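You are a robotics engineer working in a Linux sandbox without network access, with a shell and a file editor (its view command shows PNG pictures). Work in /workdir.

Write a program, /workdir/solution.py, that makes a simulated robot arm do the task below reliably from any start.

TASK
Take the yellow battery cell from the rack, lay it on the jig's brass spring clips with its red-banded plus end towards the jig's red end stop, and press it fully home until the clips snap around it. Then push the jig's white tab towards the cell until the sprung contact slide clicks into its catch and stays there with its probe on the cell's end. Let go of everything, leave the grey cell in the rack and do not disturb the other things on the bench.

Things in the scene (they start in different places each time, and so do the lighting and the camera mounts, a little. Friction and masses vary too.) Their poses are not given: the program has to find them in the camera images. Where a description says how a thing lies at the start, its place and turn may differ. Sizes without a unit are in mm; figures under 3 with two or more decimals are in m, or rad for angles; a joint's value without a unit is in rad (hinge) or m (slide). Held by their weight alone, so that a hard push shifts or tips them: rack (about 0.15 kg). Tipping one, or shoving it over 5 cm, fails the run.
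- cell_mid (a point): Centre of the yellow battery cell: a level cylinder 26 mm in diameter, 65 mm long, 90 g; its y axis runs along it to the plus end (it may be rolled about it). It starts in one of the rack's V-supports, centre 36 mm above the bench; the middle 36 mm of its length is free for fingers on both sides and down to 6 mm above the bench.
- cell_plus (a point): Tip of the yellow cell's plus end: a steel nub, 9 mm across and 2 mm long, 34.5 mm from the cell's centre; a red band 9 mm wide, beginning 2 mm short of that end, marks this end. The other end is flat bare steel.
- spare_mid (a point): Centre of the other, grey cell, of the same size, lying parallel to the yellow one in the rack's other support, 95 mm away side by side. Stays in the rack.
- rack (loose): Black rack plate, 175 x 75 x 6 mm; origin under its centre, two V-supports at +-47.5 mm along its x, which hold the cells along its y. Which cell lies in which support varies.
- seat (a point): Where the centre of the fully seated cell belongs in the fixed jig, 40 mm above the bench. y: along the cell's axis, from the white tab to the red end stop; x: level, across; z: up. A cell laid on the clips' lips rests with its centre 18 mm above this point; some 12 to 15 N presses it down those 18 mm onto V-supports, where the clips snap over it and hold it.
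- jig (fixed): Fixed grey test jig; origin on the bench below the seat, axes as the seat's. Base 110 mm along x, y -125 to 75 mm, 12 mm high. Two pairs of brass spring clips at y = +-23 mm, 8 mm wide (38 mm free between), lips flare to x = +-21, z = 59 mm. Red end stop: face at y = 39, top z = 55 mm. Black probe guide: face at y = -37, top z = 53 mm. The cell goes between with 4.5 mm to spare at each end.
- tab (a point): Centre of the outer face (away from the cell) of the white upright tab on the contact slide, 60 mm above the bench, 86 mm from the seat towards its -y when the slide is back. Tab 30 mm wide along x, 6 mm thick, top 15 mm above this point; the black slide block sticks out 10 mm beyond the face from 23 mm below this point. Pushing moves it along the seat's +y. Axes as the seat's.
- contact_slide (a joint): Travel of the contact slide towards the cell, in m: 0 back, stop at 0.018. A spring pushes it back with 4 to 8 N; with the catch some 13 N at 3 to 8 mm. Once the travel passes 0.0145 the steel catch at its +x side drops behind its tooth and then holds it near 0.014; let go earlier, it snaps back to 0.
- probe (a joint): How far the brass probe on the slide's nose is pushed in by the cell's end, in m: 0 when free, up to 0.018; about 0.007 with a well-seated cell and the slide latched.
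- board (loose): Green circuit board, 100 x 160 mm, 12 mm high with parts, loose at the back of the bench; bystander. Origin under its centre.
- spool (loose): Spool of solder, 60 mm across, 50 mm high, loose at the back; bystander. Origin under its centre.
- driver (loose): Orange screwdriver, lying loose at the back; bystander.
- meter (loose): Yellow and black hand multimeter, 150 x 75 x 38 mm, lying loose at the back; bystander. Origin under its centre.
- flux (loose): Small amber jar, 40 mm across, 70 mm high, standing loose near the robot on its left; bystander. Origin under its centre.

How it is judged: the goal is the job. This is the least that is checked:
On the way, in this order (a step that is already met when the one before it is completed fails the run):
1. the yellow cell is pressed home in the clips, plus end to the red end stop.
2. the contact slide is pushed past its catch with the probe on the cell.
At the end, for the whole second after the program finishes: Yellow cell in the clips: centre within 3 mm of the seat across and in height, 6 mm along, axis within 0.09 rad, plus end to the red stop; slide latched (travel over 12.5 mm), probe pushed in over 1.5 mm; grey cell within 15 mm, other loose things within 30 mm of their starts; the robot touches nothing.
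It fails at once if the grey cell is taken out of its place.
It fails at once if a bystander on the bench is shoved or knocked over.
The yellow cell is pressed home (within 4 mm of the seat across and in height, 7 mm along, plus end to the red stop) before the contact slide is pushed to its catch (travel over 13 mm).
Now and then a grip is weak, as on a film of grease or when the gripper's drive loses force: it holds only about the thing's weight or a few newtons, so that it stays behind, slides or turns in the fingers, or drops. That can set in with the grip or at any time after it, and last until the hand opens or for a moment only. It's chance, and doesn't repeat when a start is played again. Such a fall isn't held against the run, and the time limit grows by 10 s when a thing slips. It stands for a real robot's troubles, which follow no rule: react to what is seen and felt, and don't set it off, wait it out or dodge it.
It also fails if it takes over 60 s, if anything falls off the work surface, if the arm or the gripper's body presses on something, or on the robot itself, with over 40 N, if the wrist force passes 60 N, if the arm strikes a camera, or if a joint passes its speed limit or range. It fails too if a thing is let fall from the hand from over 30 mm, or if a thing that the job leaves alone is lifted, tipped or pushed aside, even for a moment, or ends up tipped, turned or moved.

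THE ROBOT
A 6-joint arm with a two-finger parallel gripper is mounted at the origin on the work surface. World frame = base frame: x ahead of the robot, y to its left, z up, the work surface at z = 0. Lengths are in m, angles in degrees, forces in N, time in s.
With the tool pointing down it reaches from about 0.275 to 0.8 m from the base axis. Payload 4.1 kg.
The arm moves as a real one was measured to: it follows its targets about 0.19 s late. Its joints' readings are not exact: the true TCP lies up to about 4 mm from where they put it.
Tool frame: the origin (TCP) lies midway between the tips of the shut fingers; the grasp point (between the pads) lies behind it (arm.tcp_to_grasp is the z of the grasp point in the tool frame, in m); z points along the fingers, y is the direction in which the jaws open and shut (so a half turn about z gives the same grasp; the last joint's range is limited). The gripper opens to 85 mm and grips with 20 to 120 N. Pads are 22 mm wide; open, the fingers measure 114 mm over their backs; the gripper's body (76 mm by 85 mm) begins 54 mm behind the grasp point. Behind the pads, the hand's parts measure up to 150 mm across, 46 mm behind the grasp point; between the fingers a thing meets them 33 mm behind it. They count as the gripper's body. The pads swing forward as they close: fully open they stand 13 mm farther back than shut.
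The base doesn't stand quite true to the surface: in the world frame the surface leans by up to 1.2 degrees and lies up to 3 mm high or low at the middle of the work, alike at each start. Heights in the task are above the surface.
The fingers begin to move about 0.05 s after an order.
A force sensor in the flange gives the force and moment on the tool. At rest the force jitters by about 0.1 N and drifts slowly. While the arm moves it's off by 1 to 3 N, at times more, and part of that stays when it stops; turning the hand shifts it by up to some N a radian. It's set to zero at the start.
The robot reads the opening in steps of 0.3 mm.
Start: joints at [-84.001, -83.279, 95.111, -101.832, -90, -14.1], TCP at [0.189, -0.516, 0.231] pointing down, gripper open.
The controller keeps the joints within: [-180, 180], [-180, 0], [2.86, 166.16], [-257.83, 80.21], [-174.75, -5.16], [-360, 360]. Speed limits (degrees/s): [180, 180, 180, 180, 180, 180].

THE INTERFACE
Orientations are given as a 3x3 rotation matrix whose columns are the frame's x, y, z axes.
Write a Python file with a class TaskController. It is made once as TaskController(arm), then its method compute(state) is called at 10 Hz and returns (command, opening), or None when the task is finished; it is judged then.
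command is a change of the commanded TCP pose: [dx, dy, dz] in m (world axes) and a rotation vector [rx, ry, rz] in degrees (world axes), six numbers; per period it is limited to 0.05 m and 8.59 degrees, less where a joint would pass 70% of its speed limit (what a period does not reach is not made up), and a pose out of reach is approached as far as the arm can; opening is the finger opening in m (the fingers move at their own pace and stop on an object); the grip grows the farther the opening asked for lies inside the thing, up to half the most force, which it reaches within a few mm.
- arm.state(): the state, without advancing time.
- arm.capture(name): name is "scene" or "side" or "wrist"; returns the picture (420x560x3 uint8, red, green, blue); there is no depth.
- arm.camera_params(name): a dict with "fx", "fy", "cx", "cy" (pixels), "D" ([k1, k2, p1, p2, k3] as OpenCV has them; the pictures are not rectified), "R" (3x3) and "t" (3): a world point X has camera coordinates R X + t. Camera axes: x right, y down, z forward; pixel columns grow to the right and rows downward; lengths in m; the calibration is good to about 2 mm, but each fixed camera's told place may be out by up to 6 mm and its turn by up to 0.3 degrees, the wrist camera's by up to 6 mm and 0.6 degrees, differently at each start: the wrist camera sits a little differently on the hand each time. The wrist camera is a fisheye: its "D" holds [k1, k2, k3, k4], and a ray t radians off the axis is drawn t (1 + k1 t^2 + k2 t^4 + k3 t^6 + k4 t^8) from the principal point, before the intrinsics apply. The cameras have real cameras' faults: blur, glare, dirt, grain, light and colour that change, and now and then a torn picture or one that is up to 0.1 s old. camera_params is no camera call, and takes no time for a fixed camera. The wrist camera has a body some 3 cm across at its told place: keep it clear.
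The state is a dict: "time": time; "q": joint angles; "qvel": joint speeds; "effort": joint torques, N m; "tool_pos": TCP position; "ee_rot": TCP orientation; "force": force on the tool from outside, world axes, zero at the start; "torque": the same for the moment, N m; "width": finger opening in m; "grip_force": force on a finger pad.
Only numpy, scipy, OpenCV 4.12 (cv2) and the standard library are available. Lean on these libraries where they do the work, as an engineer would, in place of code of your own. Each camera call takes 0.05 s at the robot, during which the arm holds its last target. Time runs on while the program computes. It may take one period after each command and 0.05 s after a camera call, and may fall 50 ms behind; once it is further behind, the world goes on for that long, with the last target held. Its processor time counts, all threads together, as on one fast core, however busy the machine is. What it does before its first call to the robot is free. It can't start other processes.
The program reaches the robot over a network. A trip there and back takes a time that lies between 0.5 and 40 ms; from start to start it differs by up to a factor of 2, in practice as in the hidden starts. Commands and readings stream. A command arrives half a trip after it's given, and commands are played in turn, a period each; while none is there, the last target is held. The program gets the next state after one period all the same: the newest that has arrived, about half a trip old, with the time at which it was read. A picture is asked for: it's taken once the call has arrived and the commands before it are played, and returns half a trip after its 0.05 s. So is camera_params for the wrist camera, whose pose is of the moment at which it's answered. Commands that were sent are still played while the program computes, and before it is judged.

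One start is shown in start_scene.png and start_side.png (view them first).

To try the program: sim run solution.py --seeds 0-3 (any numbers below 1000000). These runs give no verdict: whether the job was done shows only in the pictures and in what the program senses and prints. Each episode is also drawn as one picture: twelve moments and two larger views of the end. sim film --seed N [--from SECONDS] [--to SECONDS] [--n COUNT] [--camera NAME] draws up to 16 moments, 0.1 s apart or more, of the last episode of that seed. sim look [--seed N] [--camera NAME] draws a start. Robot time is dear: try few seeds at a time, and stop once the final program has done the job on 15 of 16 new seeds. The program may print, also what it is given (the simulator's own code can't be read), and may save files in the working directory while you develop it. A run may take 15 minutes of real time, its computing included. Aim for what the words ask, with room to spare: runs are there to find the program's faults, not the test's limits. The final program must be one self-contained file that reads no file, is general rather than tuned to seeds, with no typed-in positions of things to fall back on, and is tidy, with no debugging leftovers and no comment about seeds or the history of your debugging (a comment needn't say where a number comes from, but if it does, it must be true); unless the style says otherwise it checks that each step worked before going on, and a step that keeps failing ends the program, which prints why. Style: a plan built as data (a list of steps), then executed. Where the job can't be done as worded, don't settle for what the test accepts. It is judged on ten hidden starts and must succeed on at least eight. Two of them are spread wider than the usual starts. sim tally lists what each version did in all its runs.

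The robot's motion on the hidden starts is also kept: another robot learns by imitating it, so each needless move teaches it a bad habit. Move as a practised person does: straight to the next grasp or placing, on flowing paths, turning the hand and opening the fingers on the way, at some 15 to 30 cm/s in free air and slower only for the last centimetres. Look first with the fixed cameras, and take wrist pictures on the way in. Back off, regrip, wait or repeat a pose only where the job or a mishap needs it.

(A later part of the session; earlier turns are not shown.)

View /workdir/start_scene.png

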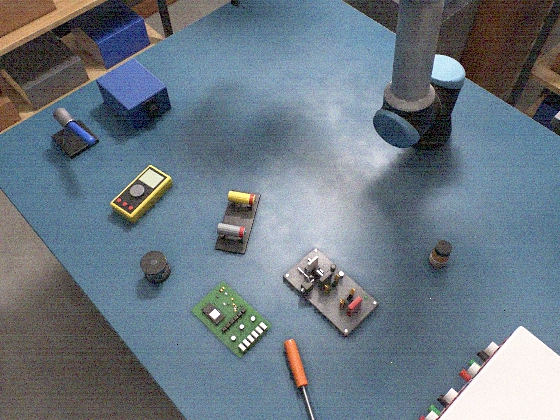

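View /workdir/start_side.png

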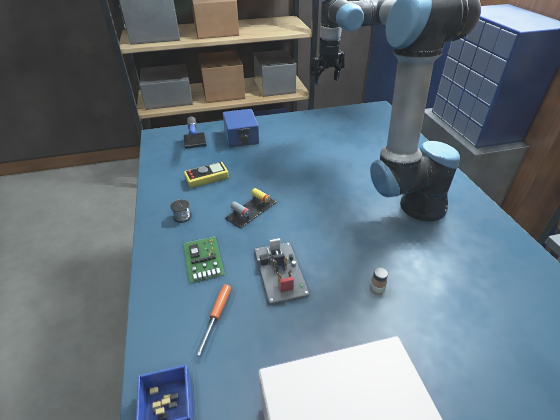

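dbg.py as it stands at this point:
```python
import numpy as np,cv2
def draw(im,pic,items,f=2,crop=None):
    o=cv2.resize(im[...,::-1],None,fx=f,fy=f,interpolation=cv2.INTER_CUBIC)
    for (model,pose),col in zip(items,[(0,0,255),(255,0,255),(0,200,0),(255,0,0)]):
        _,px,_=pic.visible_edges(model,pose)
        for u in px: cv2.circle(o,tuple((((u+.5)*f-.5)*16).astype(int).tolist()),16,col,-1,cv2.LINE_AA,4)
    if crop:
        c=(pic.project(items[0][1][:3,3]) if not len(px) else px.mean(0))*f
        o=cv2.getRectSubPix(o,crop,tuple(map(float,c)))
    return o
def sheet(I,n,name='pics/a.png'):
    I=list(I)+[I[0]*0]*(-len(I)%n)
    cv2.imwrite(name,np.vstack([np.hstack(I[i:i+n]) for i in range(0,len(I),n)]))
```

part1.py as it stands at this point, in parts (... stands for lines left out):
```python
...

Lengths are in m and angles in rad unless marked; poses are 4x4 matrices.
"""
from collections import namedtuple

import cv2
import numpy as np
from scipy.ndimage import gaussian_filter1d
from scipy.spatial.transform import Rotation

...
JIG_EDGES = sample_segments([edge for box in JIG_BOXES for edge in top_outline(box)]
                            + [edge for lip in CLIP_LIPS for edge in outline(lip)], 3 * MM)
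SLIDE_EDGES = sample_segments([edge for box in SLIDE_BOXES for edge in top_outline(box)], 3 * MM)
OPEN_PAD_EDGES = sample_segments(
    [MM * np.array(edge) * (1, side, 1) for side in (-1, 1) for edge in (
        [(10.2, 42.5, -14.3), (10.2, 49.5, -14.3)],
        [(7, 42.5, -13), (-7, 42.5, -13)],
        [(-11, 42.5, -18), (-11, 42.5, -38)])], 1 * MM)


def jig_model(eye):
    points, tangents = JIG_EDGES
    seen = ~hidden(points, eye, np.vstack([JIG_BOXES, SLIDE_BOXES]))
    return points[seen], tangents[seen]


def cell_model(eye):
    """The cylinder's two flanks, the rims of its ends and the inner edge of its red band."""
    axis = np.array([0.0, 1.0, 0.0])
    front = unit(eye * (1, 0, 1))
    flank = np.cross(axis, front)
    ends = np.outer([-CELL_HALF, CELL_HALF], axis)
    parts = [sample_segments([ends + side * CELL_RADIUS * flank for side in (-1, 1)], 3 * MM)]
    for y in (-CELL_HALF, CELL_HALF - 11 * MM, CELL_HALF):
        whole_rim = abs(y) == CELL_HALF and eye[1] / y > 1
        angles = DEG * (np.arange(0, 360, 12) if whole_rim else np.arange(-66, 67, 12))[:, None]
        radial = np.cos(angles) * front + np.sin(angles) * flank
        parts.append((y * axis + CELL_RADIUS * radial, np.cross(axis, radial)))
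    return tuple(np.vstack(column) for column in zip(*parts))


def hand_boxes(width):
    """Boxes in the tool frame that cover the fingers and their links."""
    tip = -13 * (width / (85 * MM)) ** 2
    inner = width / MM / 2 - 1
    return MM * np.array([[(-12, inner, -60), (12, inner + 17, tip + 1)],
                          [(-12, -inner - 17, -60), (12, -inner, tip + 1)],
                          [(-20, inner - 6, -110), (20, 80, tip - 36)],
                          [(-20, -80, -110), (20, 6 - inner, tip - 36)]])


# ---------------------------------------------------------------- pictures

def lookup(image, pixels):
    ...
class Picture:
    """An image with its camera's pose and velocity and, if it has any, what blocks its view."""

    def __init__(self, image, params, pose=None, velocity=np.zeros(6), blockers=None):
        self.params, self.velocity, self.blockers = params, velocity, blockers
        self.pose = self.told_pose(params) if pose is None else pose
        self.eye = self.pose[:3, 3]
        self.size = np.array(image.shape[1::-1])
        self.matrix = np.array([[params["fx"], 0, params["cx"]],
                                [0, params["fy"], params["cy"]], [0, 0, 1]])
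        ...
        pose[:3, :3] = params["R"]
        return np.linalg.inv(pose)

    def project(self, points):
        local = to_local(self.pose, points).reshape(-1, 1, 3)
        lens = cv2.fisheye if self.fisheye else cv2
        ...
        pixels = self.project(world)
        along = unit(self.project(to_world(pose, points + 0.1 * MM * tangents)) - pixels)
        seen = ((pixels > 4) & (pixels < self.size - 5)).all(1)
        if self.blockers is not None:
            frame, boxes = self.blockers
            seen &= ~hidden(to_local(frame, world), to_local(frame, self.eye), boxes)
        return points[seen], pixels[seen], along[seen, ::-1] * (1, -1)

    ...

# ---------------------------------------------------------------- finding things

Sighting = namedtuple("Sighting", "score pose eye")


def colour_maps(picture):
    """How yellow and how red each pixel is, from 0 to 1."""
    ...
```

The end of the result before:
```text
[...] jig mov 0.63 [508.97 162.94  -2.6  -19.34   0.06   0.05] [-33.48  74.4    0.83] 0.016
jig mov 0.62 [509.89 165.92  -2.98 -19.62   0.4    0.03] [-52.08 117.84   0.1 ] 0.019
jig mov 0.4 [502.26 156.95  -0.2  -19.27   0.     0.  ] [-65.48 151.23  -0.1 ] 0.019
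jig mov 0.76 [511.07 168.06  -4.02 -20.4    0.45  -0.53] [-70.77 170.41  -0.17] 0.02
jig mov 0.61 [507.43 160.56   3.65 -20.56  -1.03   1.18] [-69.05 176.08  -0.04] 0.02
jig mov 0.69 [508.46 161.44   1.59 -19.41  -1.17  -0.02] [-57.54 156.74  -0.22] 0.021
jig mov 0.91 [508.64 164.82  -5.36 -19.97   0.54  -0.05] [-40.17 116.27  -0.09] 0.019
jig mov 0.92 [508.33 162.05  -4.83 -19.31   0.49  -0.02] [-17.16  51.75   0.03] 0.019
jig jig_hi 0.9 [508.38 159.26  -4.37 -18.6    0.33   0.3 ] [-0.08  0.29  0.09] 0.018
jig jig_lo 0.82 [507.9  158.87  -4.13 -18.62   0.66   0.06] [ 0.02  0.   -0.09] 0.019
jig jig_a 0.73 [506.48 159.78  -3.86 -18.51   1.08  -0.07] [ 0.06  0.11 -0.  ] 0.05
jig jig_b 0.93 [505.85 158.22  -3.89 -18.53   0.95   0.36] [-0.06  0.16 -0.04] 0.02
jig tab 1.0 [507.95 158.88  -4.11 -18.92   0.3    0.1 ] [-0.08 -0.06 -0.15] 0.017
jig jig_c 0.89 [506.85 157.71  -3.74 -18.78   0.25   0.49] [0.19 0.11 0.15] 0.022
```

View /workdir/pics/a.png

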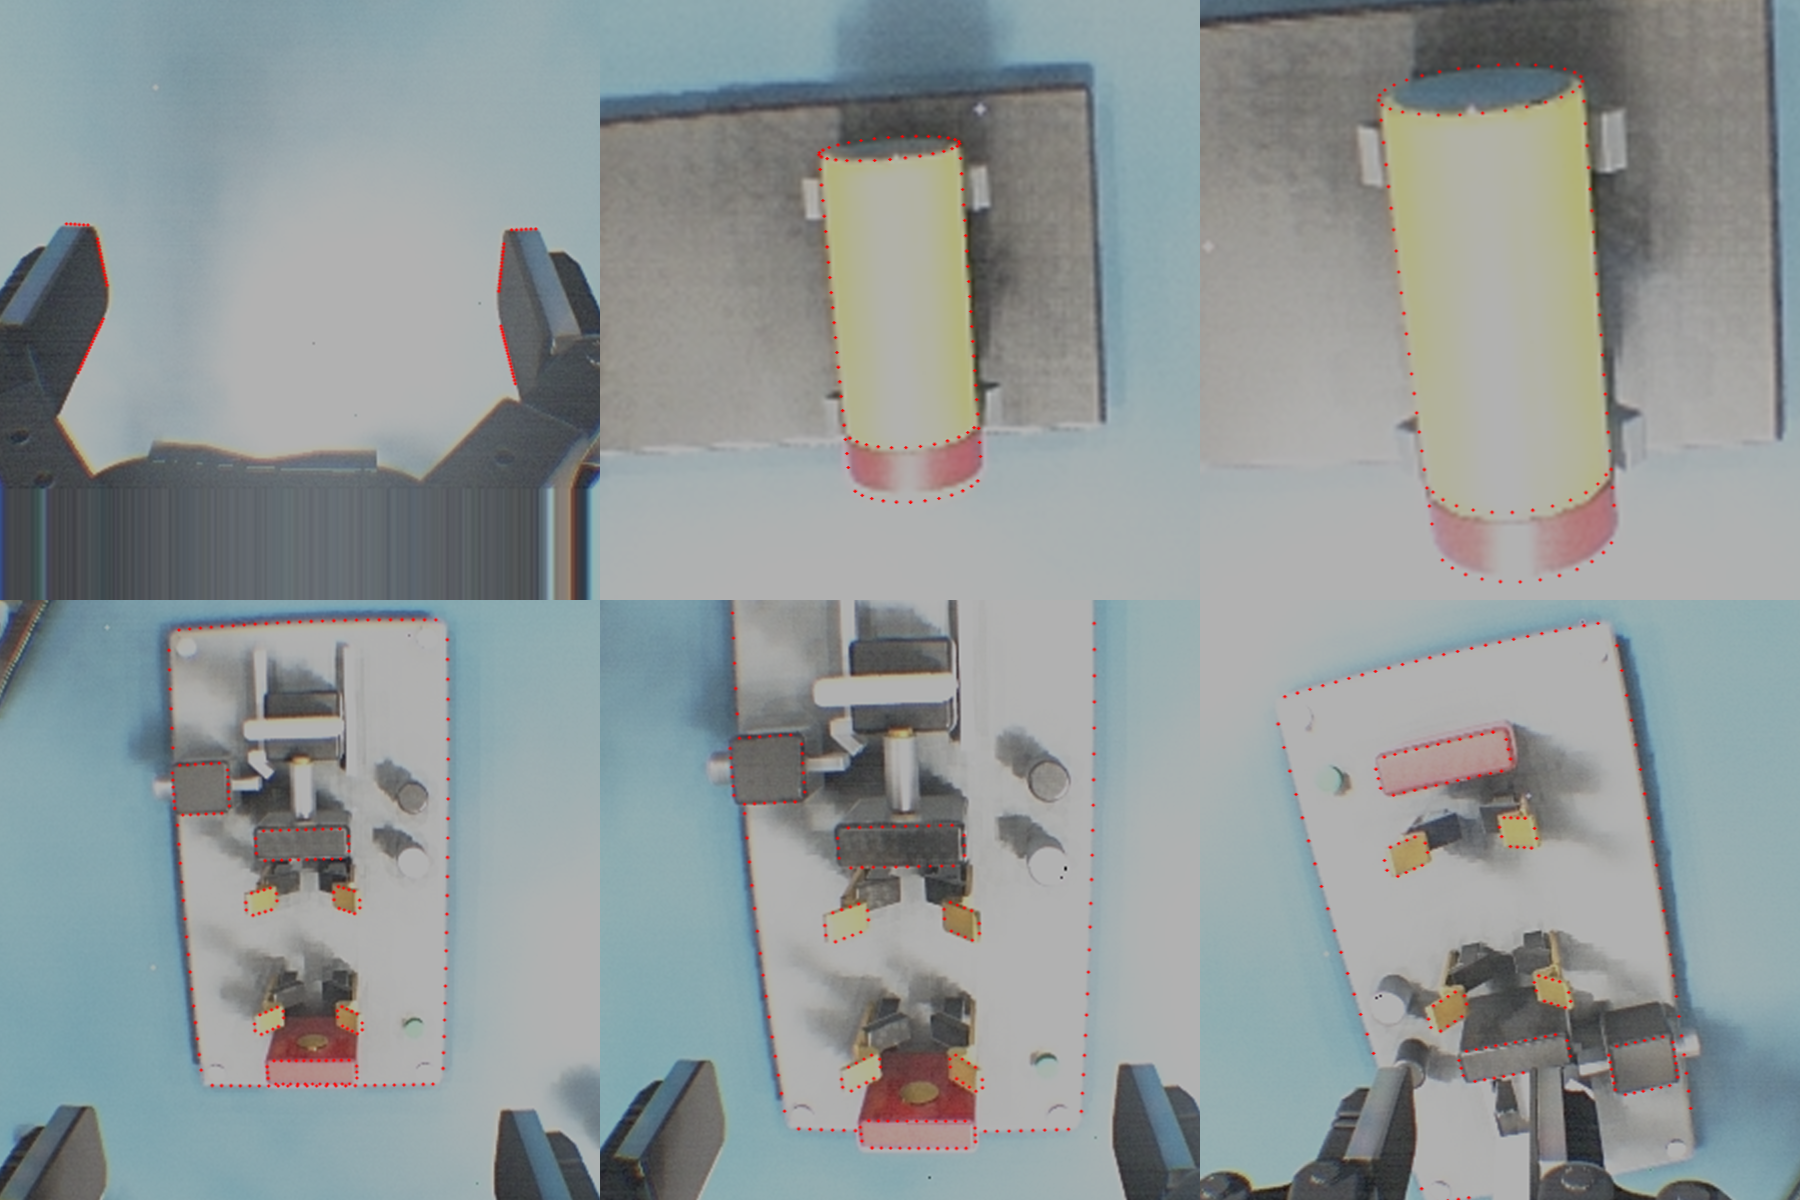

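```bash
cd /workdir; python - <<'E'
s=open('part1.py').read()
a=s.index('    for y in (-CELL_HALF, CELL_HALF - 11'); b=s.index('    return tuple(np.vstack')
s=s[:a]+'''    half, whole = np.arange(-66, 67, 12), np.arange(0, 360, 12)
    rings = [(21.5 * MM, 13.3 * MM, half), (30.5 * MM, 13.3 * MM, half)]
    if eye[1] < -CELL_HALF:
        rings.append((-CELL_HALF, 12 * MM, whole))
    else:
        rings.append((-CELL_HALF, CELL_RADIUS, half))
    if eye[1] > CELL_HALF:
        rings.append((CELL_HALF, CELL_RADIUS, half + 180))
    for y, radius, degrees in rings:
        radial = np.outer(np.cos(degrees * DEG), front) + np.outer(np.sin(degrees * DEG), flank)
        parts.append((y * axis + radius * radial, np.cross(axis, radial)))
'''+s[b:]
s=s.replace("the rims of its ends and the inner edge of its red band","the edges of its red band and the rims of its ends")
s=s.replace("from scipy.ndimage import gaussian_filter1d","from scipy.ndimage import convolve1d")
s+='''
# ---------------------------------------------------------------- the robot
# The hand frame sits at the TCP, z up the fingers, x along the jaws' travel and y away from
# the wrist camera, so that a hand holding the cell has the cell's axes.

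HAND_IN_TOOL = np.array([[0.0, -1, 0, 0], [-1, 0, 0, 0], [0, 0, -1, 0], [0, 0, 0, 1]])
PERIOD = 0.1                    # s
SHUTTER = 0.053                 # s from the taking of a picture to its arrival
BLEND = 0.6                     # s over which a change of velocity is spread
FAST, BRISK, SLOW = 0.27, 0.15, 0.06    # m/s
TURN_RATE = 75 * DEG            # per s


def hand_pose(state):
    tool = make_pose(state["tool_pos"])
    tool[:3, :3] = state["ee_rot"]
    return tool @ HAND_IN_TOOL


def raised(pose, by):
    return make_pose(by * UP) @ pose


def at_height(pose, height):
    return raised(pose, height - pose[2, 3])


def unrolled(pose):
    """The pose with the same origin and y axis whose x axis is level."""
    return level_pose(pose[:3, 3], yaw_of(pose)) @ make_pose(rotvec=(np.arcsin(pose[2, 1]), 0, 0))


class Robot:
    """The arm's latest state, its commanded pose and opening, its paths and its cameras."""

    def __init__(self, arm):
        self.arm = arm
        self.state = arm.state()
        self.target = self.sent = self.hand
        self.opening = 85 * MM
        self.cameras = {name: arm.camera_params(name) for name in ("scene", "side", "wrist")}
        self.mount = np.linalg.inv(self.hand) @ Picture.told_pose(self.cameras["wrist"])
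        self.held_up = 0.0      # s that pictures have taken from the current path

    @property
    def hand(self):
        return hand_pose(self.state)

    @property
    def width(self):
        return self.state["width"]

    @property
    def force(self):
        return np.asarray(self.state["force"])

    def command(self):
        twist = twist_between(self.sent, self.target)
        self.sent = self.target
        return np.r_[twist[:3], twist[3:] / DEG], self.opening

    def fixed_pictures(self):
        return [Picture(self.arm.capture(name), self.cameras[name]) for name in ("scene", "side")]

    def wrist_picture(self):
        before = self.arm.state()
        image = self.arm.capture("wrist")
        after = self.arm.state()
        span = max(after["time"] - before["time"], SHUTTER)
        self.held_up += span
        first, last = hand_pose(before), hand_pose(after)
        hand = nudged(first, twist_between(first, last) * (1 - SHUTTER / span))
        velocity = twist_between(first @ self.mount, last @ self.mount) / span
        return Picture(image, self.cameras["wrist"], hand @ self.mount, velocity,
                       [(hand, hand_boxes(after["width"]))]), hand

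    def follow(self, route):
        """Move the target along a route with rounded corners, one period per iteration.

        route() gives (pose, speed) pairs and is asked anew each period, so the path bends
        to better estimates. Yields the progress, counted in waypoints passed.
        """
        def coordinates():
            poses = [start] + [pose for pose, _ in route()]
            angles = Rotation.from_matrix([pose[:3, :3] for pose in poses]).as_euler("ZXY")
            return np.c_[[pose[:3, 3] for pose in poses], np.unwrap(angles, axis=0)]

        start = self.target
        points = coordinates()
        legs = np.diff(points, axis=0)
        durations = np.maximum(np.linalg.norm(legs[:, :3], axis=1) / [speed for _, speed in route()],
                               np.linalg.norm(legs[:, 3:], axis=1) / TURN_RATE)
        knots = np.r_[0, np.cumsum(durations + 1e-3)] + BLEND / 2
        tick = 0.01
        times = np.arange(0, knots[-1] + BLEND / 2 + tick, tick)
        window = np.hanning(round(BLEND / tick) + 1)
        shares = np.stack([np.interp(times, knots, row) for row in np.eye(len(knots))], 1)
        shares = convolve1d(shares, window / window.sum(), axis=0, mode="nearest")
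        clock, self.held_up = 0.05, 0.0
        while clock < times[-1]:
            catch_up = min(self.held_up, 0.4 * PERIOD)
            self.held_up = 0.0
            clock += PERIOD + catch_up
            change = coordinates() - points
            change[:, 3:] = wrap(change[:, 3:])
            points += 0.5 * change
            share = shares[min(round(clock / tick), len(times) - 1)]
            now = share @ points
            self.target = make_pose(now[:3], Rotation.from_euler("ZXY", now[3:]).as_rotvec())
            yield share @ np.arange(len(knots))

    def move(self, *waypoints):
        for _ in self.follow(lambda: waypoints):
            yield

    def settle(self):
        """Wait for the arm to catch up with its target."""
        for _ in range(5):
            if np.linalg.norm(twist_between(self.hand, self.target)[:3]) < 1 * MM:
                return
            yield

    def halt(self):
        """Take back the part of the commanded motion that the arm has not yet made."""
        self.target = self.hand


# ---------------------------------------------------------------- the job

class Mishap(Exception):
    """A step did not work. The remedy, if there is one, is a key of REMEDIES."""

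    def __init__(self, reason, remedy=None):
        super().__init__(reason)
        self.remedy = remedy


def due(marks, progress):
    """Whether the progress has passed the first of the marks, which is then used up."""
    if marks and progress >= marks[0]:
        marks.pop(0)
        return True
    return False


class Job:
    """The steps. Each is a generator that yields once per period and raises Mishap on failure."""

    GRIP_DEPTH = 12 * MM        # the cell's centre above the fingertips
    CLEAR_HEIGHT = 105 * MM     # fingertips and a held cell pass over everything on the bench

    def __init__(self, robot):
        self.robot = robot
        self.cell = self.jig = None     # Tracks
        self.held = None                # the cell's pose in the hand frame

    def on_jig(self, y, z):
        return self.jig.pose @ make_pose((0, y, z))

    def calibrate(self):
        """Find how the wrist camera sits on the hand from its view of the open pads."""
        robot = self.robot
        for _ in range(4):
            picture, hand = robot.wrist_picture()
            pads = Track(open_pads_model, np.eye(4), (4, 4, 4), (0.35, 0.35, 0.35))
            if pads.update(picture.seen_from(robot.mount, [])):
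                robot.mount = np.linalg.inv(pads.pose) @ robot.mount
                return
            yield
        raise Mishap("the wrist camera does not show the finger pads")

    def survey(self):
        for _ in range(4):
            pictures = self.robot.fixed_pictures()
            cell = agreed_pose([sight_cells(p, RACKED_HEIGHT) for p in pictures], 3 * MM, 0.4)
            jig = agreed_pose([sight_jigs(p) for p in pictures], 3 * MM, 0.75)
            if cell is not None and jig is not None:
                self.cell = Track(cell_model, cell, (6, 6, 4), (0.7, 0.7, 3))
                self.jig = Track(jig_model, jig, (6, 6, 4), (0.6, 0.6, 1.5))
                return
            yield
        raise Mishap("the fixed cameras do not show the " + ("yellow cell" if cell is None else "jig"))

    def reach(self):
        robot = self.robot

        def route():
            grasp = raised(level_pose(self.cell.pose[:3, 3], yaw_of(self.cell.pose)), -self.GRIP_DEPTH)
            lead_in = make_pose(0.06 * unit((start - grasp)[:3, 3] * (1, 1, 0))) @ at_height(grasp, 0.16)
            return [(lead_in, FAST), (at_height(grasp, 0.115), 0.2), (raised(grasp, 35 * MM), 0.12), (grasp, SLOW)]

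        start = robot.target
        robot.opening = 56 * MM
        marks = [1.2, 2.1, 2.8]
        for progress in robot.follow(route):
            yield
            if due(marks, progress):
                self.cell.update(robot.wrist_picture()[0])
        yield from robot.settle()

    def grip(self):
        robot = self.robot
        robot.opening = 15 * MM
        for _ in range(15):
            before = robot.width
            yield
            if robot.width < 32 * MM and abs(robot.width - before) < 0.5 * MM:
                break
        self.held = make_pose(self.GRIP_DEPTH * UP)

    def carry(self):
        robot = self.robot

        def route():
            home = self.on_jig(0, SEAT_HEIGHT) @ np.linalg.inv(self.held)
            out, back = at_height(start, 0.125), at_height(home, 0.135)
            return [(raised(start, 20 * MM), 0.1), (at_height(start, 0.095), 0.2),
                    (nudged(out, 0.15 * twist_between(out, back)), FAST),
                    (nudged(out, 0.85 * twist_between(out, back)), FAST),
                    (at_height(home, 0.11), BRISK), (raised(home, 32 * MM), 0.08), (raised(home, LIPS_RISE), 0.04)]

        start = robot.target
        marks = [4.3, 5.2, 5.7]
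        for progress in robot.follow(route):
            yield
            if due(marks, progress):
                picture, hand = robot.wrist_picture()
                cell = Track(cell_model, self.held, (1, 3, 3), (3, 0.1, 0.5))
                if cell.update(picture.seen_from(robot.mount, [(np.eye(4), hand_boxes(robot.width))])):
                    self.held = unrolled(cell.pose)
                picture.blockers.append((hand @ self.held, CELL_BOX))
                self.jig.update(picture)

    def press(self):
        robot = self.robot
        home = self.on_jig(0, SEAT_HEIGHT) @ np.linalg.inv(self.held)
        rest = robot.force
        for _ in robot.follow(lambda: [(raised(home, 3 * MM), 0.025), (raised(home, -5 * MM), 0.006)]):
            yield
            if (robot.force - rest)[2] > 22:
                break
        robot.halt()
        yield

    def go_to_tab(self):
        robot = self.robot
        robot.opening = 44 * MM
        yield
        yield
        yield
        behind = TAB_FACE - PAD_HALF - 9 * MM
        start = robot.target

        def route():
            return [(at_height(start, 0.085), BRISK), (self.on_jig(-25 * MM, 0.1), BRISK), (self.on_jig(behind - 3 * MM, 0.1), BRISK),
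                    (self.on_jig(behind, 55 * MM), 0.1)]
        marks = [1.3]
        for progress in robot.follow(route):
            yield
            if due(marks, progress):
                picture, _ = robot.wrist_picture()
                cell = Track(cell_model, self.on_jig(0, SEAT_HEIGHT), (2, 3, 5), (2, 0.1, 1))
                cell.update(picture)
                picture.blockers.append((cell.pose, CELL_BOX))
                self.jig.update(picture)
                robot.opening = 0

    def push_tab(self):
        robot = self.robot
        touch = TAB_FACE - PAD_HALF
        rest = robot.force
        for _ in robot.follow(lambda: [(self.on_jig(touch + 13 * MM, 55 * MM), 0.02), (self.on_jig(touch + 22 * MM, 55 * MM), 0.006)]):
            yield
            if (rest - robot.force) @ self.jig.pose[:3, 1] > 22:
                break
        robot.halt()
        yield from robot.move((self.on_jig(touch + 8 * MM, 55 * MM), 0.015), (self.on_jig(touch + 6 * MM, 0.15), BRISK))
        yield from robot.settle()
        picture, _ = robot.wrist_picture()
        self.jig.update(picture)
        Track(slide_model, self.on_jig(0.014, 0), (3, 3, 1), (0.1, 0.1, 0.1)).update(picture)
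        robot.fixed_pictures()


PLAN = [Job.calibrate, Job.survey, Job.reach, Job.grip, Job.carry, Job.press, Job.go_to_tab, Job.push_tab]


class TaskController:
    def __init__(self, arm):
        cv2.setNumThreads(1)
        cv2.cvtColor(np.zeros((1, 1, 3), np.uint8), cv2.COLOR_RGB2LAB)     # builds OpenCV's tables
        self.robot = Robot(arm)
        self.job = Job(self.robot)
        self.run = self.execute(PLAN)

    def execute(self, plan):
        for self.step in plan:
            yield from self.step(self.job)

    def compute(self, state):
        self.robot.state = state
        for _ in self.run:
            return self.robot.command()
        return None
'''
# hand frame for the models
a=s.index('OPEN_PAD_EDGES =');b=s.index('def jig_model')
s=s[:a]+'''OPEN_PAD_EDGES = sample_segments(
    [MM * np.array(edge) * (side, 1, 1) for side in (-1, 1) for edge in (
        [(42.5, -10.2, 14.3), (49.5, -10.2, 14.3)],
        [(42.5, -7, 13), (42.5, 7, 13)],
        [(42.5, 11, 18), (42.5, 11, 38)])], 1 * MM)
CELL_BOX = MM * np.array([[(-14, -34, -12), (14, 35, 12)]])


'''+s[b:]
a=s.index('    return MM * np.array([[(-12, inner');b=s.index('# ---------------------------------------------------------------- pictures')
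s=s[:a]+'''    return MM * np.array([[(inner, -12, tip - 1), (inner + 17, 12, 60)],
                          [(-inner - 17, -12, tip - 1), (-inner, 12, 60)],
                          [(inner - 2, -20, tip + 36), (80, 20, 110)],
                          [(-80, -20, tip + 36), (2 - inner, 20, 110)]])


'''+s[b:]
s=s.replace("tip = -13 * (width","tip = 13 * (width").replace("Boxes in the tool frame","Boxes in the hand frame")
s=s.replace("blockers=None):\n        self.params, self.velocity, self.blockers = params, velocity, blockers","blockers=()):\n        self.params, self.velocity, self.blockers = params, velocity, list(blockers)")
s=s.replace("        if self.blockers is not None:\n            frame, boxes = self.blockers\n","        for frame, boxes in self.blockers:\n")
s=s.replace("        self.eye = self.pose[:3, 3]\n","")
s=s.replace("    def project(self",'''    @property
    def eye(self):
        return self.pose[:3, 3]

    def seen_from(self, pose, blockers):
        """The same picture in another frame, in which the camera stands still at the pose."""
        picture = copy(self)
        picture.pose, picture.velocity, picture.blockers = pose, np.zeros(6), blockers
        return picture

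    def project(self''').replace("namedtuple\n\n","namedtuple\nfrom copy import copy\n\n",1)
open('solution.py','w').write(s)
E
cat > wrap.txt <<'E'

import pickle as _pk, time as _tm, os as _os
_L={'log':[],'fits':[],'pics':[]}
_pi=Picture.__init__
def _pinit(s,image,*a,**k):
    _pi(s,image,*a,**k); s.idx=len(_L['pics']); _L['pics'].append((image,s.params))
Picture.__init__=_pinit
_up=Track.update
def _upd(s,pic,*a,**k):
    p0,c0=s.pose,s.covariance; ok=_up(s,pic,*a,**k)
    if pic.fisheye: _L['fits'].append(dict(t=_L['log'][-1]['time'] if _L['log'] else 0,model=s.model.__name__,p0=p0,c0=c0,pose=s.pose,cov=s.covariance,ok=ok,sup=s.support,idx=pic.idx,cam=pic.pose,v=pic.velocity,bl=list(pic.blockers)))
    return ok
Track.update=_upd
_TC=TaskController
def _fault(s,st,r,name): return r
class TaskController(_TC):
    def compute(s,st):
        r=None
        try:
            r=_TC.compute(s,st); name=getattr(s.step,'action',s.step).__name__
            r=_fault(s,st,r,name)
            _L['log'].append(dict(st,step=name,target=s.robot.target,op=s.robot.opening,jig=s.job.jig and s.job.jig.pose,held=s.job.held))
        finally:
            if r is None or st['time']>58:
                _L['mount']=s.robot.mount; _pk.dump(_L,open('data/last_%d.pkl'%_TAG,'wb'))
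        return r
E
cat > go.sh <<'E'
#!/bin/bash
# go.sh seed [faultfile]
(cat solution.py wrap.txt $2; echo "_TAG=$1") > dev_$1.py; sim run dev_$1.py --seeds $1; rm dev_$1.py
E
chmod +x go.sh
cat > show.py <<'E'
import sys,pickle; import solution as S; from solution import *; from dbg import *
np.set_printoptions(precision=1,suppress=True,linewidth=200)
def sh(p): return np.r_[p[:3,3]/MM,Rotation.from_matrix(p[:3,:3]).as_euler('ZXY',degrees=True)]
I=[]
for seed in sys.argv[1].split(','):
  L=pickle.load(open(f'data/last_{seed}.pkl','rb'));print('== seed',seed)
  for f in L['fits']:
    print(round(f['t'],1),f['model'],f['ok'],round(f['sup'],2),sh(f['pose']),'sd',np.sqrt(np.diag(f['cov']))[:3]/MM,'v',f['v'][:3]/MM)
    im,cp=L['pics'][f['idx']];I.append(draw(im,Picture(im,cp,f['cam'],f['v'],f['bl']),[(getattr(S,f['model']),f['pose'])],1.5 if f['model'][0] in 'jo' else 2.5,(400,480)))
  last=None
  for l in L['log']:
    if l['step']!=last: print('--',l['step'],round(l['time'],1),end=' ' if len(sys.argv)<3 else '\n')
    last=l['step']
    if l['step'] in sys.argv[2:]:
        J=np.linalg.inv(l['jig']);print(round(l['time'],2),'tgt',(J@l['target'])[:3,3]/MM,'hand',(J@hand_pose(l))[:3,3]/MM,'F',J[:3,:3]@l['force'],'w %.1f g %.0f'%(l['width']/MM,l['grip_force']))
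  print()
sheet(I[:20],5)
E
./go.sh 0; python show.py 0 grip press go_to_tab push_tab
```

View /workdir/pics/a.png

```text
seed 0: ran (18.34 s, 0.17 s of it while the program computed)
  peaks (forces smoothed over 0.04 s; joint_speed as a share of its limit): {'wrist_N': 36.31, 'joint_speed': 0.5}
seed 0 drawn, picture: /workdir/pics/film_3_0.png
1 run
== seed 0
0 open_pads_model True 1.0 [-1.6  1.9  3.   0.1  0.  -0.2] sd [0.1 0.3 0.4] v [0. 0. 0.]
2.3 cell_model True 0.9 [525.  -94.4  35.8  39.1   0.1  -0. ] sd [2.6 3.6 2. ] v [154.5 192.8 -61.3]
2.8 cell_model True 0.93 [525.5 -93.2  34.7  39.1   0.3  -0. ] sd [0.9 1.  1.7] v [  67.1   72.1 -119.1]
3.1 cell_model True 0.9 [526.2 -91.8  33.1  39.1   0.5  -0. ] sd [0.3 0.4 1.4] v [   5.6    6.6 -116.2]
6.2 cell_model True 0.83 [-0.1  0.7  8.4 -0.   1.5 -0. ] sd [0.3 0.5 0.8] v [0. 0. 0.]
6.2 jig_model True 0.81 [507.7 158.4  -5.7 -18.4   0.3   0.1] sd [0.6 3.6 1.4] v [-87.8 216.6 -34.1]
6.5 cell_model True 0.93 [ 0.2  1.2  7.7 -0.   1.6 -0. ] sd [0.2 0.5 0.8] v [0. 0. 0.]
6.5 jig_model True 0.9 [508.1 159.2  -5.4 -18.6   0.5   0.2] sd [0.2 0.8 1.3] v [ -7.6  70.8 -77.2]
6.9 cell_model True 0.87 [ 0.4  1.3  7.4  0.   1.6 -0. ] sd [0.2 0.5 0.8] v [0. 0. 0.]
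6.9 jig_model True 0.94 [507.8 159.   -5.2 -18.6   0.5   0.2] sd [0.2 0.2 1.1] v [  1.5   4.1 -80.6]
10.7 cell_model True 0.7 [508.4 159.   35.6 -18.3   2.9   1. ] sd [0.4 1.  2.8] v [-13.6 -43.5 111.3]
10.7 jig_model True 0.89 [507.7 158.7  -5.4 -18.6   0.3   0.3] sd [0.2 0.3 1.1] v [-13.6 -43.5 111.3]
16.7 jig_model True 0.96 [508.  159.4  -5.1 -18.6   0.3   0.3] sd [0.3 0.3 0.9] v [-0.2 -0.2  4. ]
16.7 slide_model True 0.92 [512.5 172.3  -5.  -18.6   0.3   0.3] sd [0.5 0.7 1.2] v [-0.2 -0.2  4. ]
-- reach 0.0
-- grip 4.2
4.17 tgt [ 104.6 -227.1   21.3] hand [ 104.6 -227.1   22.2] F [-3.6 -0.8 -0. ] w 56.1 g 0
4.28 tgt [ 104.6 -227.1   21.3] hand [ 104.6 -227.1   21.6] F [-3.2 -0.7 -0.1] w 51.4 g 0
4.38 tgt [ 104.6 -227.1   21.3] hand [ 104.6 -227.1   21.4] F [-3.4 -0.8 -0.4] w 36.4 g 0
4.47 tgt [ 104.6 -227.1   21.3] hand [ 104.7 -227.1   21.5] F [-5.1 -0.7  5.7] w 24.0 g 59
-- carry 4.6
-- press 7.8
7.85 tgt [-0.5 -1.4 50.6] hand [-0.5 -1.4 51. ] F [ 7.5 -0.9 -0.7] w 24.0 g 59
7.95 tgt [-0.5 -1.4 50.1] hand [-0.4 -1.4 50.8] F [ 7.6 -0.8 -0.5] w 24.0 g 59
8.05 tgt [-0.5 -1.4 48.8] hand [-0.4 -1.4 50.7] F [ 7.8 -0.6 -0.4] w 24.0 g 59
8.15 tgt [-0.5 -1.4 46.8] hand [-0.3 -1.4 50.4] F [ 8.  -0.8  0.3] w 24.0 g 59
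8.25 tgt [-0.5 -1.4 44.4] hand [-0.2 -1.4 49.8] F [ 8.1 -1.5  2.9] w 24.0 g 59
8.35 tgt [-0.4 -1.5 41.9] hand [-0.  -1.3 48.7] F [ 6.2 -2.   8.4] w 24.0 g 60
8.45 tgt [-0.4 -1.5 39.5] hand [ 0.1 -1.2 47. ] F [ 4.8 -1.3 11.5] w 24.0 g 60
8.55 tgt [-0.4 -1.5 37.4] hand [ 0.1 -1.2 44.8] F [ 5.4 -0.8  8.7] w 24.0 g 60
8.65 tgt [-0.4 -1.5 35.8] hand [-0.1 -1.3 42.2] F [ 7.1 -2.1  3.6] w 24.0 g 59
8.75 tgt [-0.4 -1.5 34.8] hand [-0.2 -1.5 39.6] F [ 8.7 -0.8 -1.1] w 24.0 g 59
8.85 tgt [-0.4 -1.5 34.2] hand [-0.3 -1.6 37.4] F [ 8.8 -1.1 -5.3] w 24.0 g 59
8.95 tgt [-0.4 -1.5 33.6] hand [-0.4 -1.7 35.8] F [ 8.6 -1.3 -5.5] w 24.0 g 59
9.05 tgt [-0.4 -1.5 33. ] hand [-0.4 -1.7 34.8] F [ 8.8 -1.9 -5.4] w 24.0 g 59
9.15 tgt [-0.4 -1.5 32.4] hand [-0.4 -1.7 34. ] F [ 8.8 -1.7 -4.1] w 24.0 g 59
9.25 tgt [-0.4 -1.6 31.8] hand [-0.4 -1.7 33.4] F [ 8.3 -1.9 -3.3] w 24.0 g 59
9.35 tgt [-0.4 -1.6 31.2] hand [-0.3 -1.6 32.9] F [ 8.7 -1.9 -0.7] w 24.0 g 59
9.45 tgt [-0.4 -1.6 30.6] hand [-0.2 -1.6 32.5] F [ 5.7 -3.7  5.4] w 24.0 g 60
9.55 tgt [-0.4 -1.6 30. ] hand [-0.1 -1.6 32.3] F [ 0.9 -6.2 16.1] w 24.0 g 61
9.65 tgt [ 0.  -1.6 32.1] hand [ 0.  -1.6 32.1] F [-4.5 -9.3 27.2] w 24.0 g 63
-- go_to_tab 9.8
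9.75 tgt [ 0.  -1.6 32.1] hand [ 0.1 -1.6 32. ] F [ -8.1 -11.   33. ] w 24.0 g 63
9.85 tgt [ 0.  -1.6 32.1] hand [-0.  -1.5 31.9] F [ 6.7 -1.8 -0. ] w 28.6 g 0
9.95 tgt [ 0.  -1.6 32.1] hand [-0.  -1.6 31.8] F [ 6.7 -1.7  0.3] w 43.1 g 0
10.05 tgt [ 0.  -1.6 32.6] hand [-0.  -1.6 32. ] F [ 6.4 -1.9 -0. ] w 43.9 g 0
10.15 tgt [-0.  -1.6 35.6] hand [-0.  -1.6 32.1] F [ 6.6 -1.6 -0. ] w 43.9 g 0
10.25 tgt [-0.  -1.5 43.1] hand [-0.  -1.6 32.4] F [ 6.3 -1.8  0. ] w 43.9 g 0
10.35 tgt [-0.1 -1.4 55. ] hand [-0.1 -1.6 34. ] F [ 6.7 -2.2 -0.8] w 43.9 g 0
10.45 tgt [-0.1 -1.9 69.1] hand [-0.1 -1.6 38.5] F [ 6.1 -0.6 -1.7] w 43.9 g 0
10.55 tgt [-0.1 -5.  81.8] hand [-0.1 -1.5 46.7] F [ 6.9 -1.3 -0.4] w 43.9 g 0
10.65 tgt [ -0.1 -12.4  91.3] hand [ 0.  -1.7 58.1] F [ 7.5 -1.7  0. ] w 43.9 g 0
10.75 tgt [ -0.1 -29.7  98.2] hand [ 0.1 -3.3 70.7] F [ 6.4 -1.9  0.4] w 43.9 g 0
10.92 tgt [ -0.  -44.3  99.7] hand [  0.1 -10.4  86.6] F [ 7.4 -0.3 -0.9] w 39.3 g 0
11.02 tgt [ -0.  -59.2 100. ] hand [  0.1 -19.5  92.6] F [ 7.2 -1.1  0.1] w 24.6 g 0
11.12 tgt [ -0.  -74.1 100. ] hand [  0.2 -32.4  96.8] F [ 6.  -2.3 -0.5] w 9.5 g 0
11.22 tgt [ -0.  -88.3  99.5] hand [  0.3 -46.6  98.8] F [ 5.2 -0.8 -1.6] w 0.0 g 0
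11.32 tgt [ -0.  -99.4  97. ] hand [  0.3 -61.2  99.6] F [ 6.4 -2.1 -0.1] w 0.0 g 0
11.42 tgt [  -0.  -105.7   91.5] hand [  0.4 -75.5  99.6] F [ 7.  -2.6 -1.4] w 0.0 g 0
11.52 tgt [  -0.  -107.5   83.1] hand [  0.3 -88.3  98.3] F [ 6.6 -1.8 -0.5] w 0.0 g 0
11.62 tgt [  -0.  -107.2   73.5] hand [  0.3 -97.8  94.9] F [ 6.1 -2.2  0.6] w 0.0 g 0
11.72 tgt [  -0.  -106.7   64.8] hand [   0.3 -103.5   89. ] F [ 7.1 -2.1  0.6] w 0.0 g 0
11.82 tgt [  -0.  -106.2   58.7] hand [   0.2 -105.9   81.1] F [ 6.3 -2.   0.2] w 0.0 g 0
11.92 tgt [  -0.  -106.1   55.8] hand [   0.1 -106.5   72.6] F [ 7.7 -1.   0.5] w 0.0 g 0
12.02 tgt [  -0. -106.   55.] hand [   0.  -106.4   65.1] F [ 6.7 -2.4 -1.1] w 0.0 g 0
12.12 tgt [  -0. -106.   55.] hand [   0.  -106.2   59.9] F [ 7.  -1.2  0.1] w 0.0 g 0
-- push_tab 12.2
12.22 tgt [  -0.  -105.9   55. ] hand [  -0.  -106.1   57. ] F [ 6.4 -1.3 -0.2] w 0.0 g 0
12.32 tgt [  -0.  -105.5   55. ] hand [  -0.  -106.    55.7] F [ 6.2 -0.8 -0.2] w 0.0 g 0
12.42 tgt [  -0.  -104.5   55. ] hand [  -0.  -106.    55.3] F [ 5.7 -1.1 -0. ] w 0.0 g 0
12.52 tgt [  -0.  -102.9   55. ] hand [  -0.  -105.7   55.1] F [ 6.3 -0.9 -0.1] w 0.0 g 0
12.62 tgt [  -0. -101.   55.] hand [   0.  -105.1   55. ] F [ 6.3 -1.   0.3] w 0.0 g 0
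12.72 tgt [ -0. -99.  55.] hand [   0. -104.   55.] F [ 6.3 -1.3 -0.3] w 0.0 g 0
12.82 tgt [ -0. -97.  55.] hand [   0.  -102.5   55. ] F [ 6.6 -1.2 -0.3] w 0.0 g 0
12.92 tgt [ -0. -95.  55.] hand [   0.  -100.7   55. ] F [ 6.7 -2.  -0.2] w 0.0 g 0
13.02 tgt [ -0. -93.  55.] hand [  0.  -98.7  55. ] F [ 7.4 -1.9 -0.2] w 0.0 g 0
13.12 tgt [ -0. -91.  55.] hand [  0.  -97.1  55. ] F [ 5.6 -5.6  1.8] w 0.0 g 2
13.22 tgt [ -0. -89.  55.] hand [  0.1 -95.1  55. ] F [ 5.7 -6.5  1.9] w 0.0 g 3
13.32 tgt [ -0.  -87.1  55. ] hand [  0.  -93.5  55. ] F [  4.2 -11.7   3.6] w 0.0 g 5
13.42 tgt [ -0.  -85.3  55. ] hand [  0.1 -91.7  55. ] F [  3.8 -12.5   2.7] w 0.0 g 3
13.52 tgt [ -0. -84.  55.] hand [  0.1 -89.4  55. ] F [ 3.9 -8.2  2.7] w 0.0 g 4
13.62 tgt [ -0.  -83.2  55. ] hand [  0.1 -87.6  55. ] F [ 4.7 -9.3  2.3] w 0.0 g 4
13.72 tgt [ -0.  -82.5  55. ] hand [  0.1 -86.1  55. ] F [ 4.8 -9.9  2.4] w 0.0 g 4
13.82 tgt [ -0.  -81.9  55. ] hand [  0.1 -84.9  55. ] F [  5.1 -10.5   2.8] w 0.0 g 4
13.92 tgt [  0.  -81.3  55. ] hand [  0.1 -84.   55. ] F [  6.  -10.    2.5] w 0.0 g 4
14.02 tgt [ -0.  -80.7  55. ] hand [  0.1 -83.3  55. ] F [  5.2 -10.1   2.6] w 0.0 g 4
14.12 tgt [ -0.  -80.1  55. ] hand [  0.1 -82.6  55. ] F [  5.4 -10.4   2.7] w 0.0 g 4
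14.22 tgt [ -0.  -79.5  55. ] hand [  0.1 -82.   55. ] F [  5.3 -10.6   2.6] w 0.0 g 5
14.32 tgt [  0.  -78.9  55. ] hand [  0.1 -81.4  55. ] F [  5.  -10.7   2.8] w 0.0 g 5
14.42 tgt [ -0.  -78.3  55. ] hand [  0.1 -80.8  55. ] F [  5.5 -10.8   2.7] w 0.0 g 5
14.52 tgt [ -0.  -77.7  55. ] hand [  0.1 -80.2  55. ] F [  5.4 -11.    2.8] w 0.0 g 5
14.62 tgt [ -0.  -77.1  55. ] hand [  0.2 -79.9  55. ] F [  4.4 -16.2   4.8] w 0.0 g 7
14.72 tgt [ -0.  -76.5  55. ] hand [  0.2 -79.7  55. ] F [  3.  -21.8   7.2] w 0.0 g 10
14.82 tgt [  0.2 -79.6  55.1] hand [  0.2 -79.6  55.1] F [  1.5 -27.2   9.7] w 0.0 g 13
14.92 tgt [  0.2 -79.9  55.1] hand [  0.3 -79.6  55.1] F [  0.8 -30.3  10.8] w 0.0 g 14
15.02 tgt [  0.2 -80.7  55.1] hand [  0.3 -79.9  55.1] F [  2.1 -19.7   6.1] w 0.0 g 9
15.12 tgt [  0.2 -81.9  55.1] hand [  0.3 -80.2  55.1] F [  3.9 -11.1   2.8] w 0.0 g 5
15.22 tgt [  0.2 -83.3  55. ] hand [  0.2 -80.8  55. ] F [  4.2 -10.7   3. ] w 0.0 g 5
15.32 tgt [  0.1 -84.8  55. ] hand [  0.2 -81.7  55. ] F [  4.4 -10.4   2.9] w 0.0 g 4
15.42 tgt [  0.1 -86.3  55.3] hand [  0.2 -82.9  55. ] F [  4.2 -10.1   2.8] w 0.0 g 4
15.52 tgt [  0.  -87.6  57.3] hand [  0.2 -84.2  55. ] F [ 4.6 -9.7  1.9] w 0.0 g 3
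15.62 tgt [  0.  -88.7  63.4] hand [  0.1 -85.1  55.2] F [ 7.5 -1.2 -0.1] w 0.0 g 0
15.72 tgt [  0.  -89.3  74.2] hand [  0.  -86.4  56.3] F [ 7.3 -0.5 -0.3] w 0.0 g 0
15.82 tgt [  0.  -89.7  88.2] hand [ -0.  -87.6  59.8] F [ 6.5 -1.2 -1. ] w 0.0 g 0
15.92 tgt [ -0.  -90.  103.1] hand [ -0.  -88.6  67. ] F [ 7.  -0.4 -1.7] w 0.0 g 0
16.02 tgt [  0.  -90.3 118.1] hand [  0.1 -89.2  77.7] F [ 6.3 -1.9 -0.8] w 0.0 g 0
16.12 tgt [ -0.  -90.6 131.9] hand [  0.2 -89.6  90.9] F [ 6.9 -1.2 -0.1] w 0.0 g 0
16.22 tgt [  0.  -90.8 142.3] hand [  0.3 -90.  105.1] F [ 6.6 -1.6 -0.3] w 0.0 g 0
16.32 tgt [ -0. -91. 148.] hand [  0.4 -90.3 119.2] F [ 6.6 -1.2  0. ] w 0.0 g 0
16.42 tgt [ -0.  -91.  149.8] hand [  0.4 -90.5 131.6] F [ 6.1 -2.4  0.1] w 0.0 g 0
16.52 tgt [ -0. -91. 150.] hand [  0.3 -90.7 140.7] F [ 6.3 -0.8  0.3] w 0.0 g 0
16.62 tgt [ -0. -91. 150.] hand [  0.2 -90.9 146. ] F [ 6.3 -1.5 -0.4] w 0.0 g 0
16.72 tgt [ -0. -91. 150.] hand [  0.1 -90.9 148.5] F [ 5.9 -0.7 -0.6] w 0.0 g 0
16.82 tgt [ -0.1 -91.7 149.7] hand [ -0.  -91.7 149.1] F [ 6.6 -1.1 -0.8] w 0.0 g 0
```

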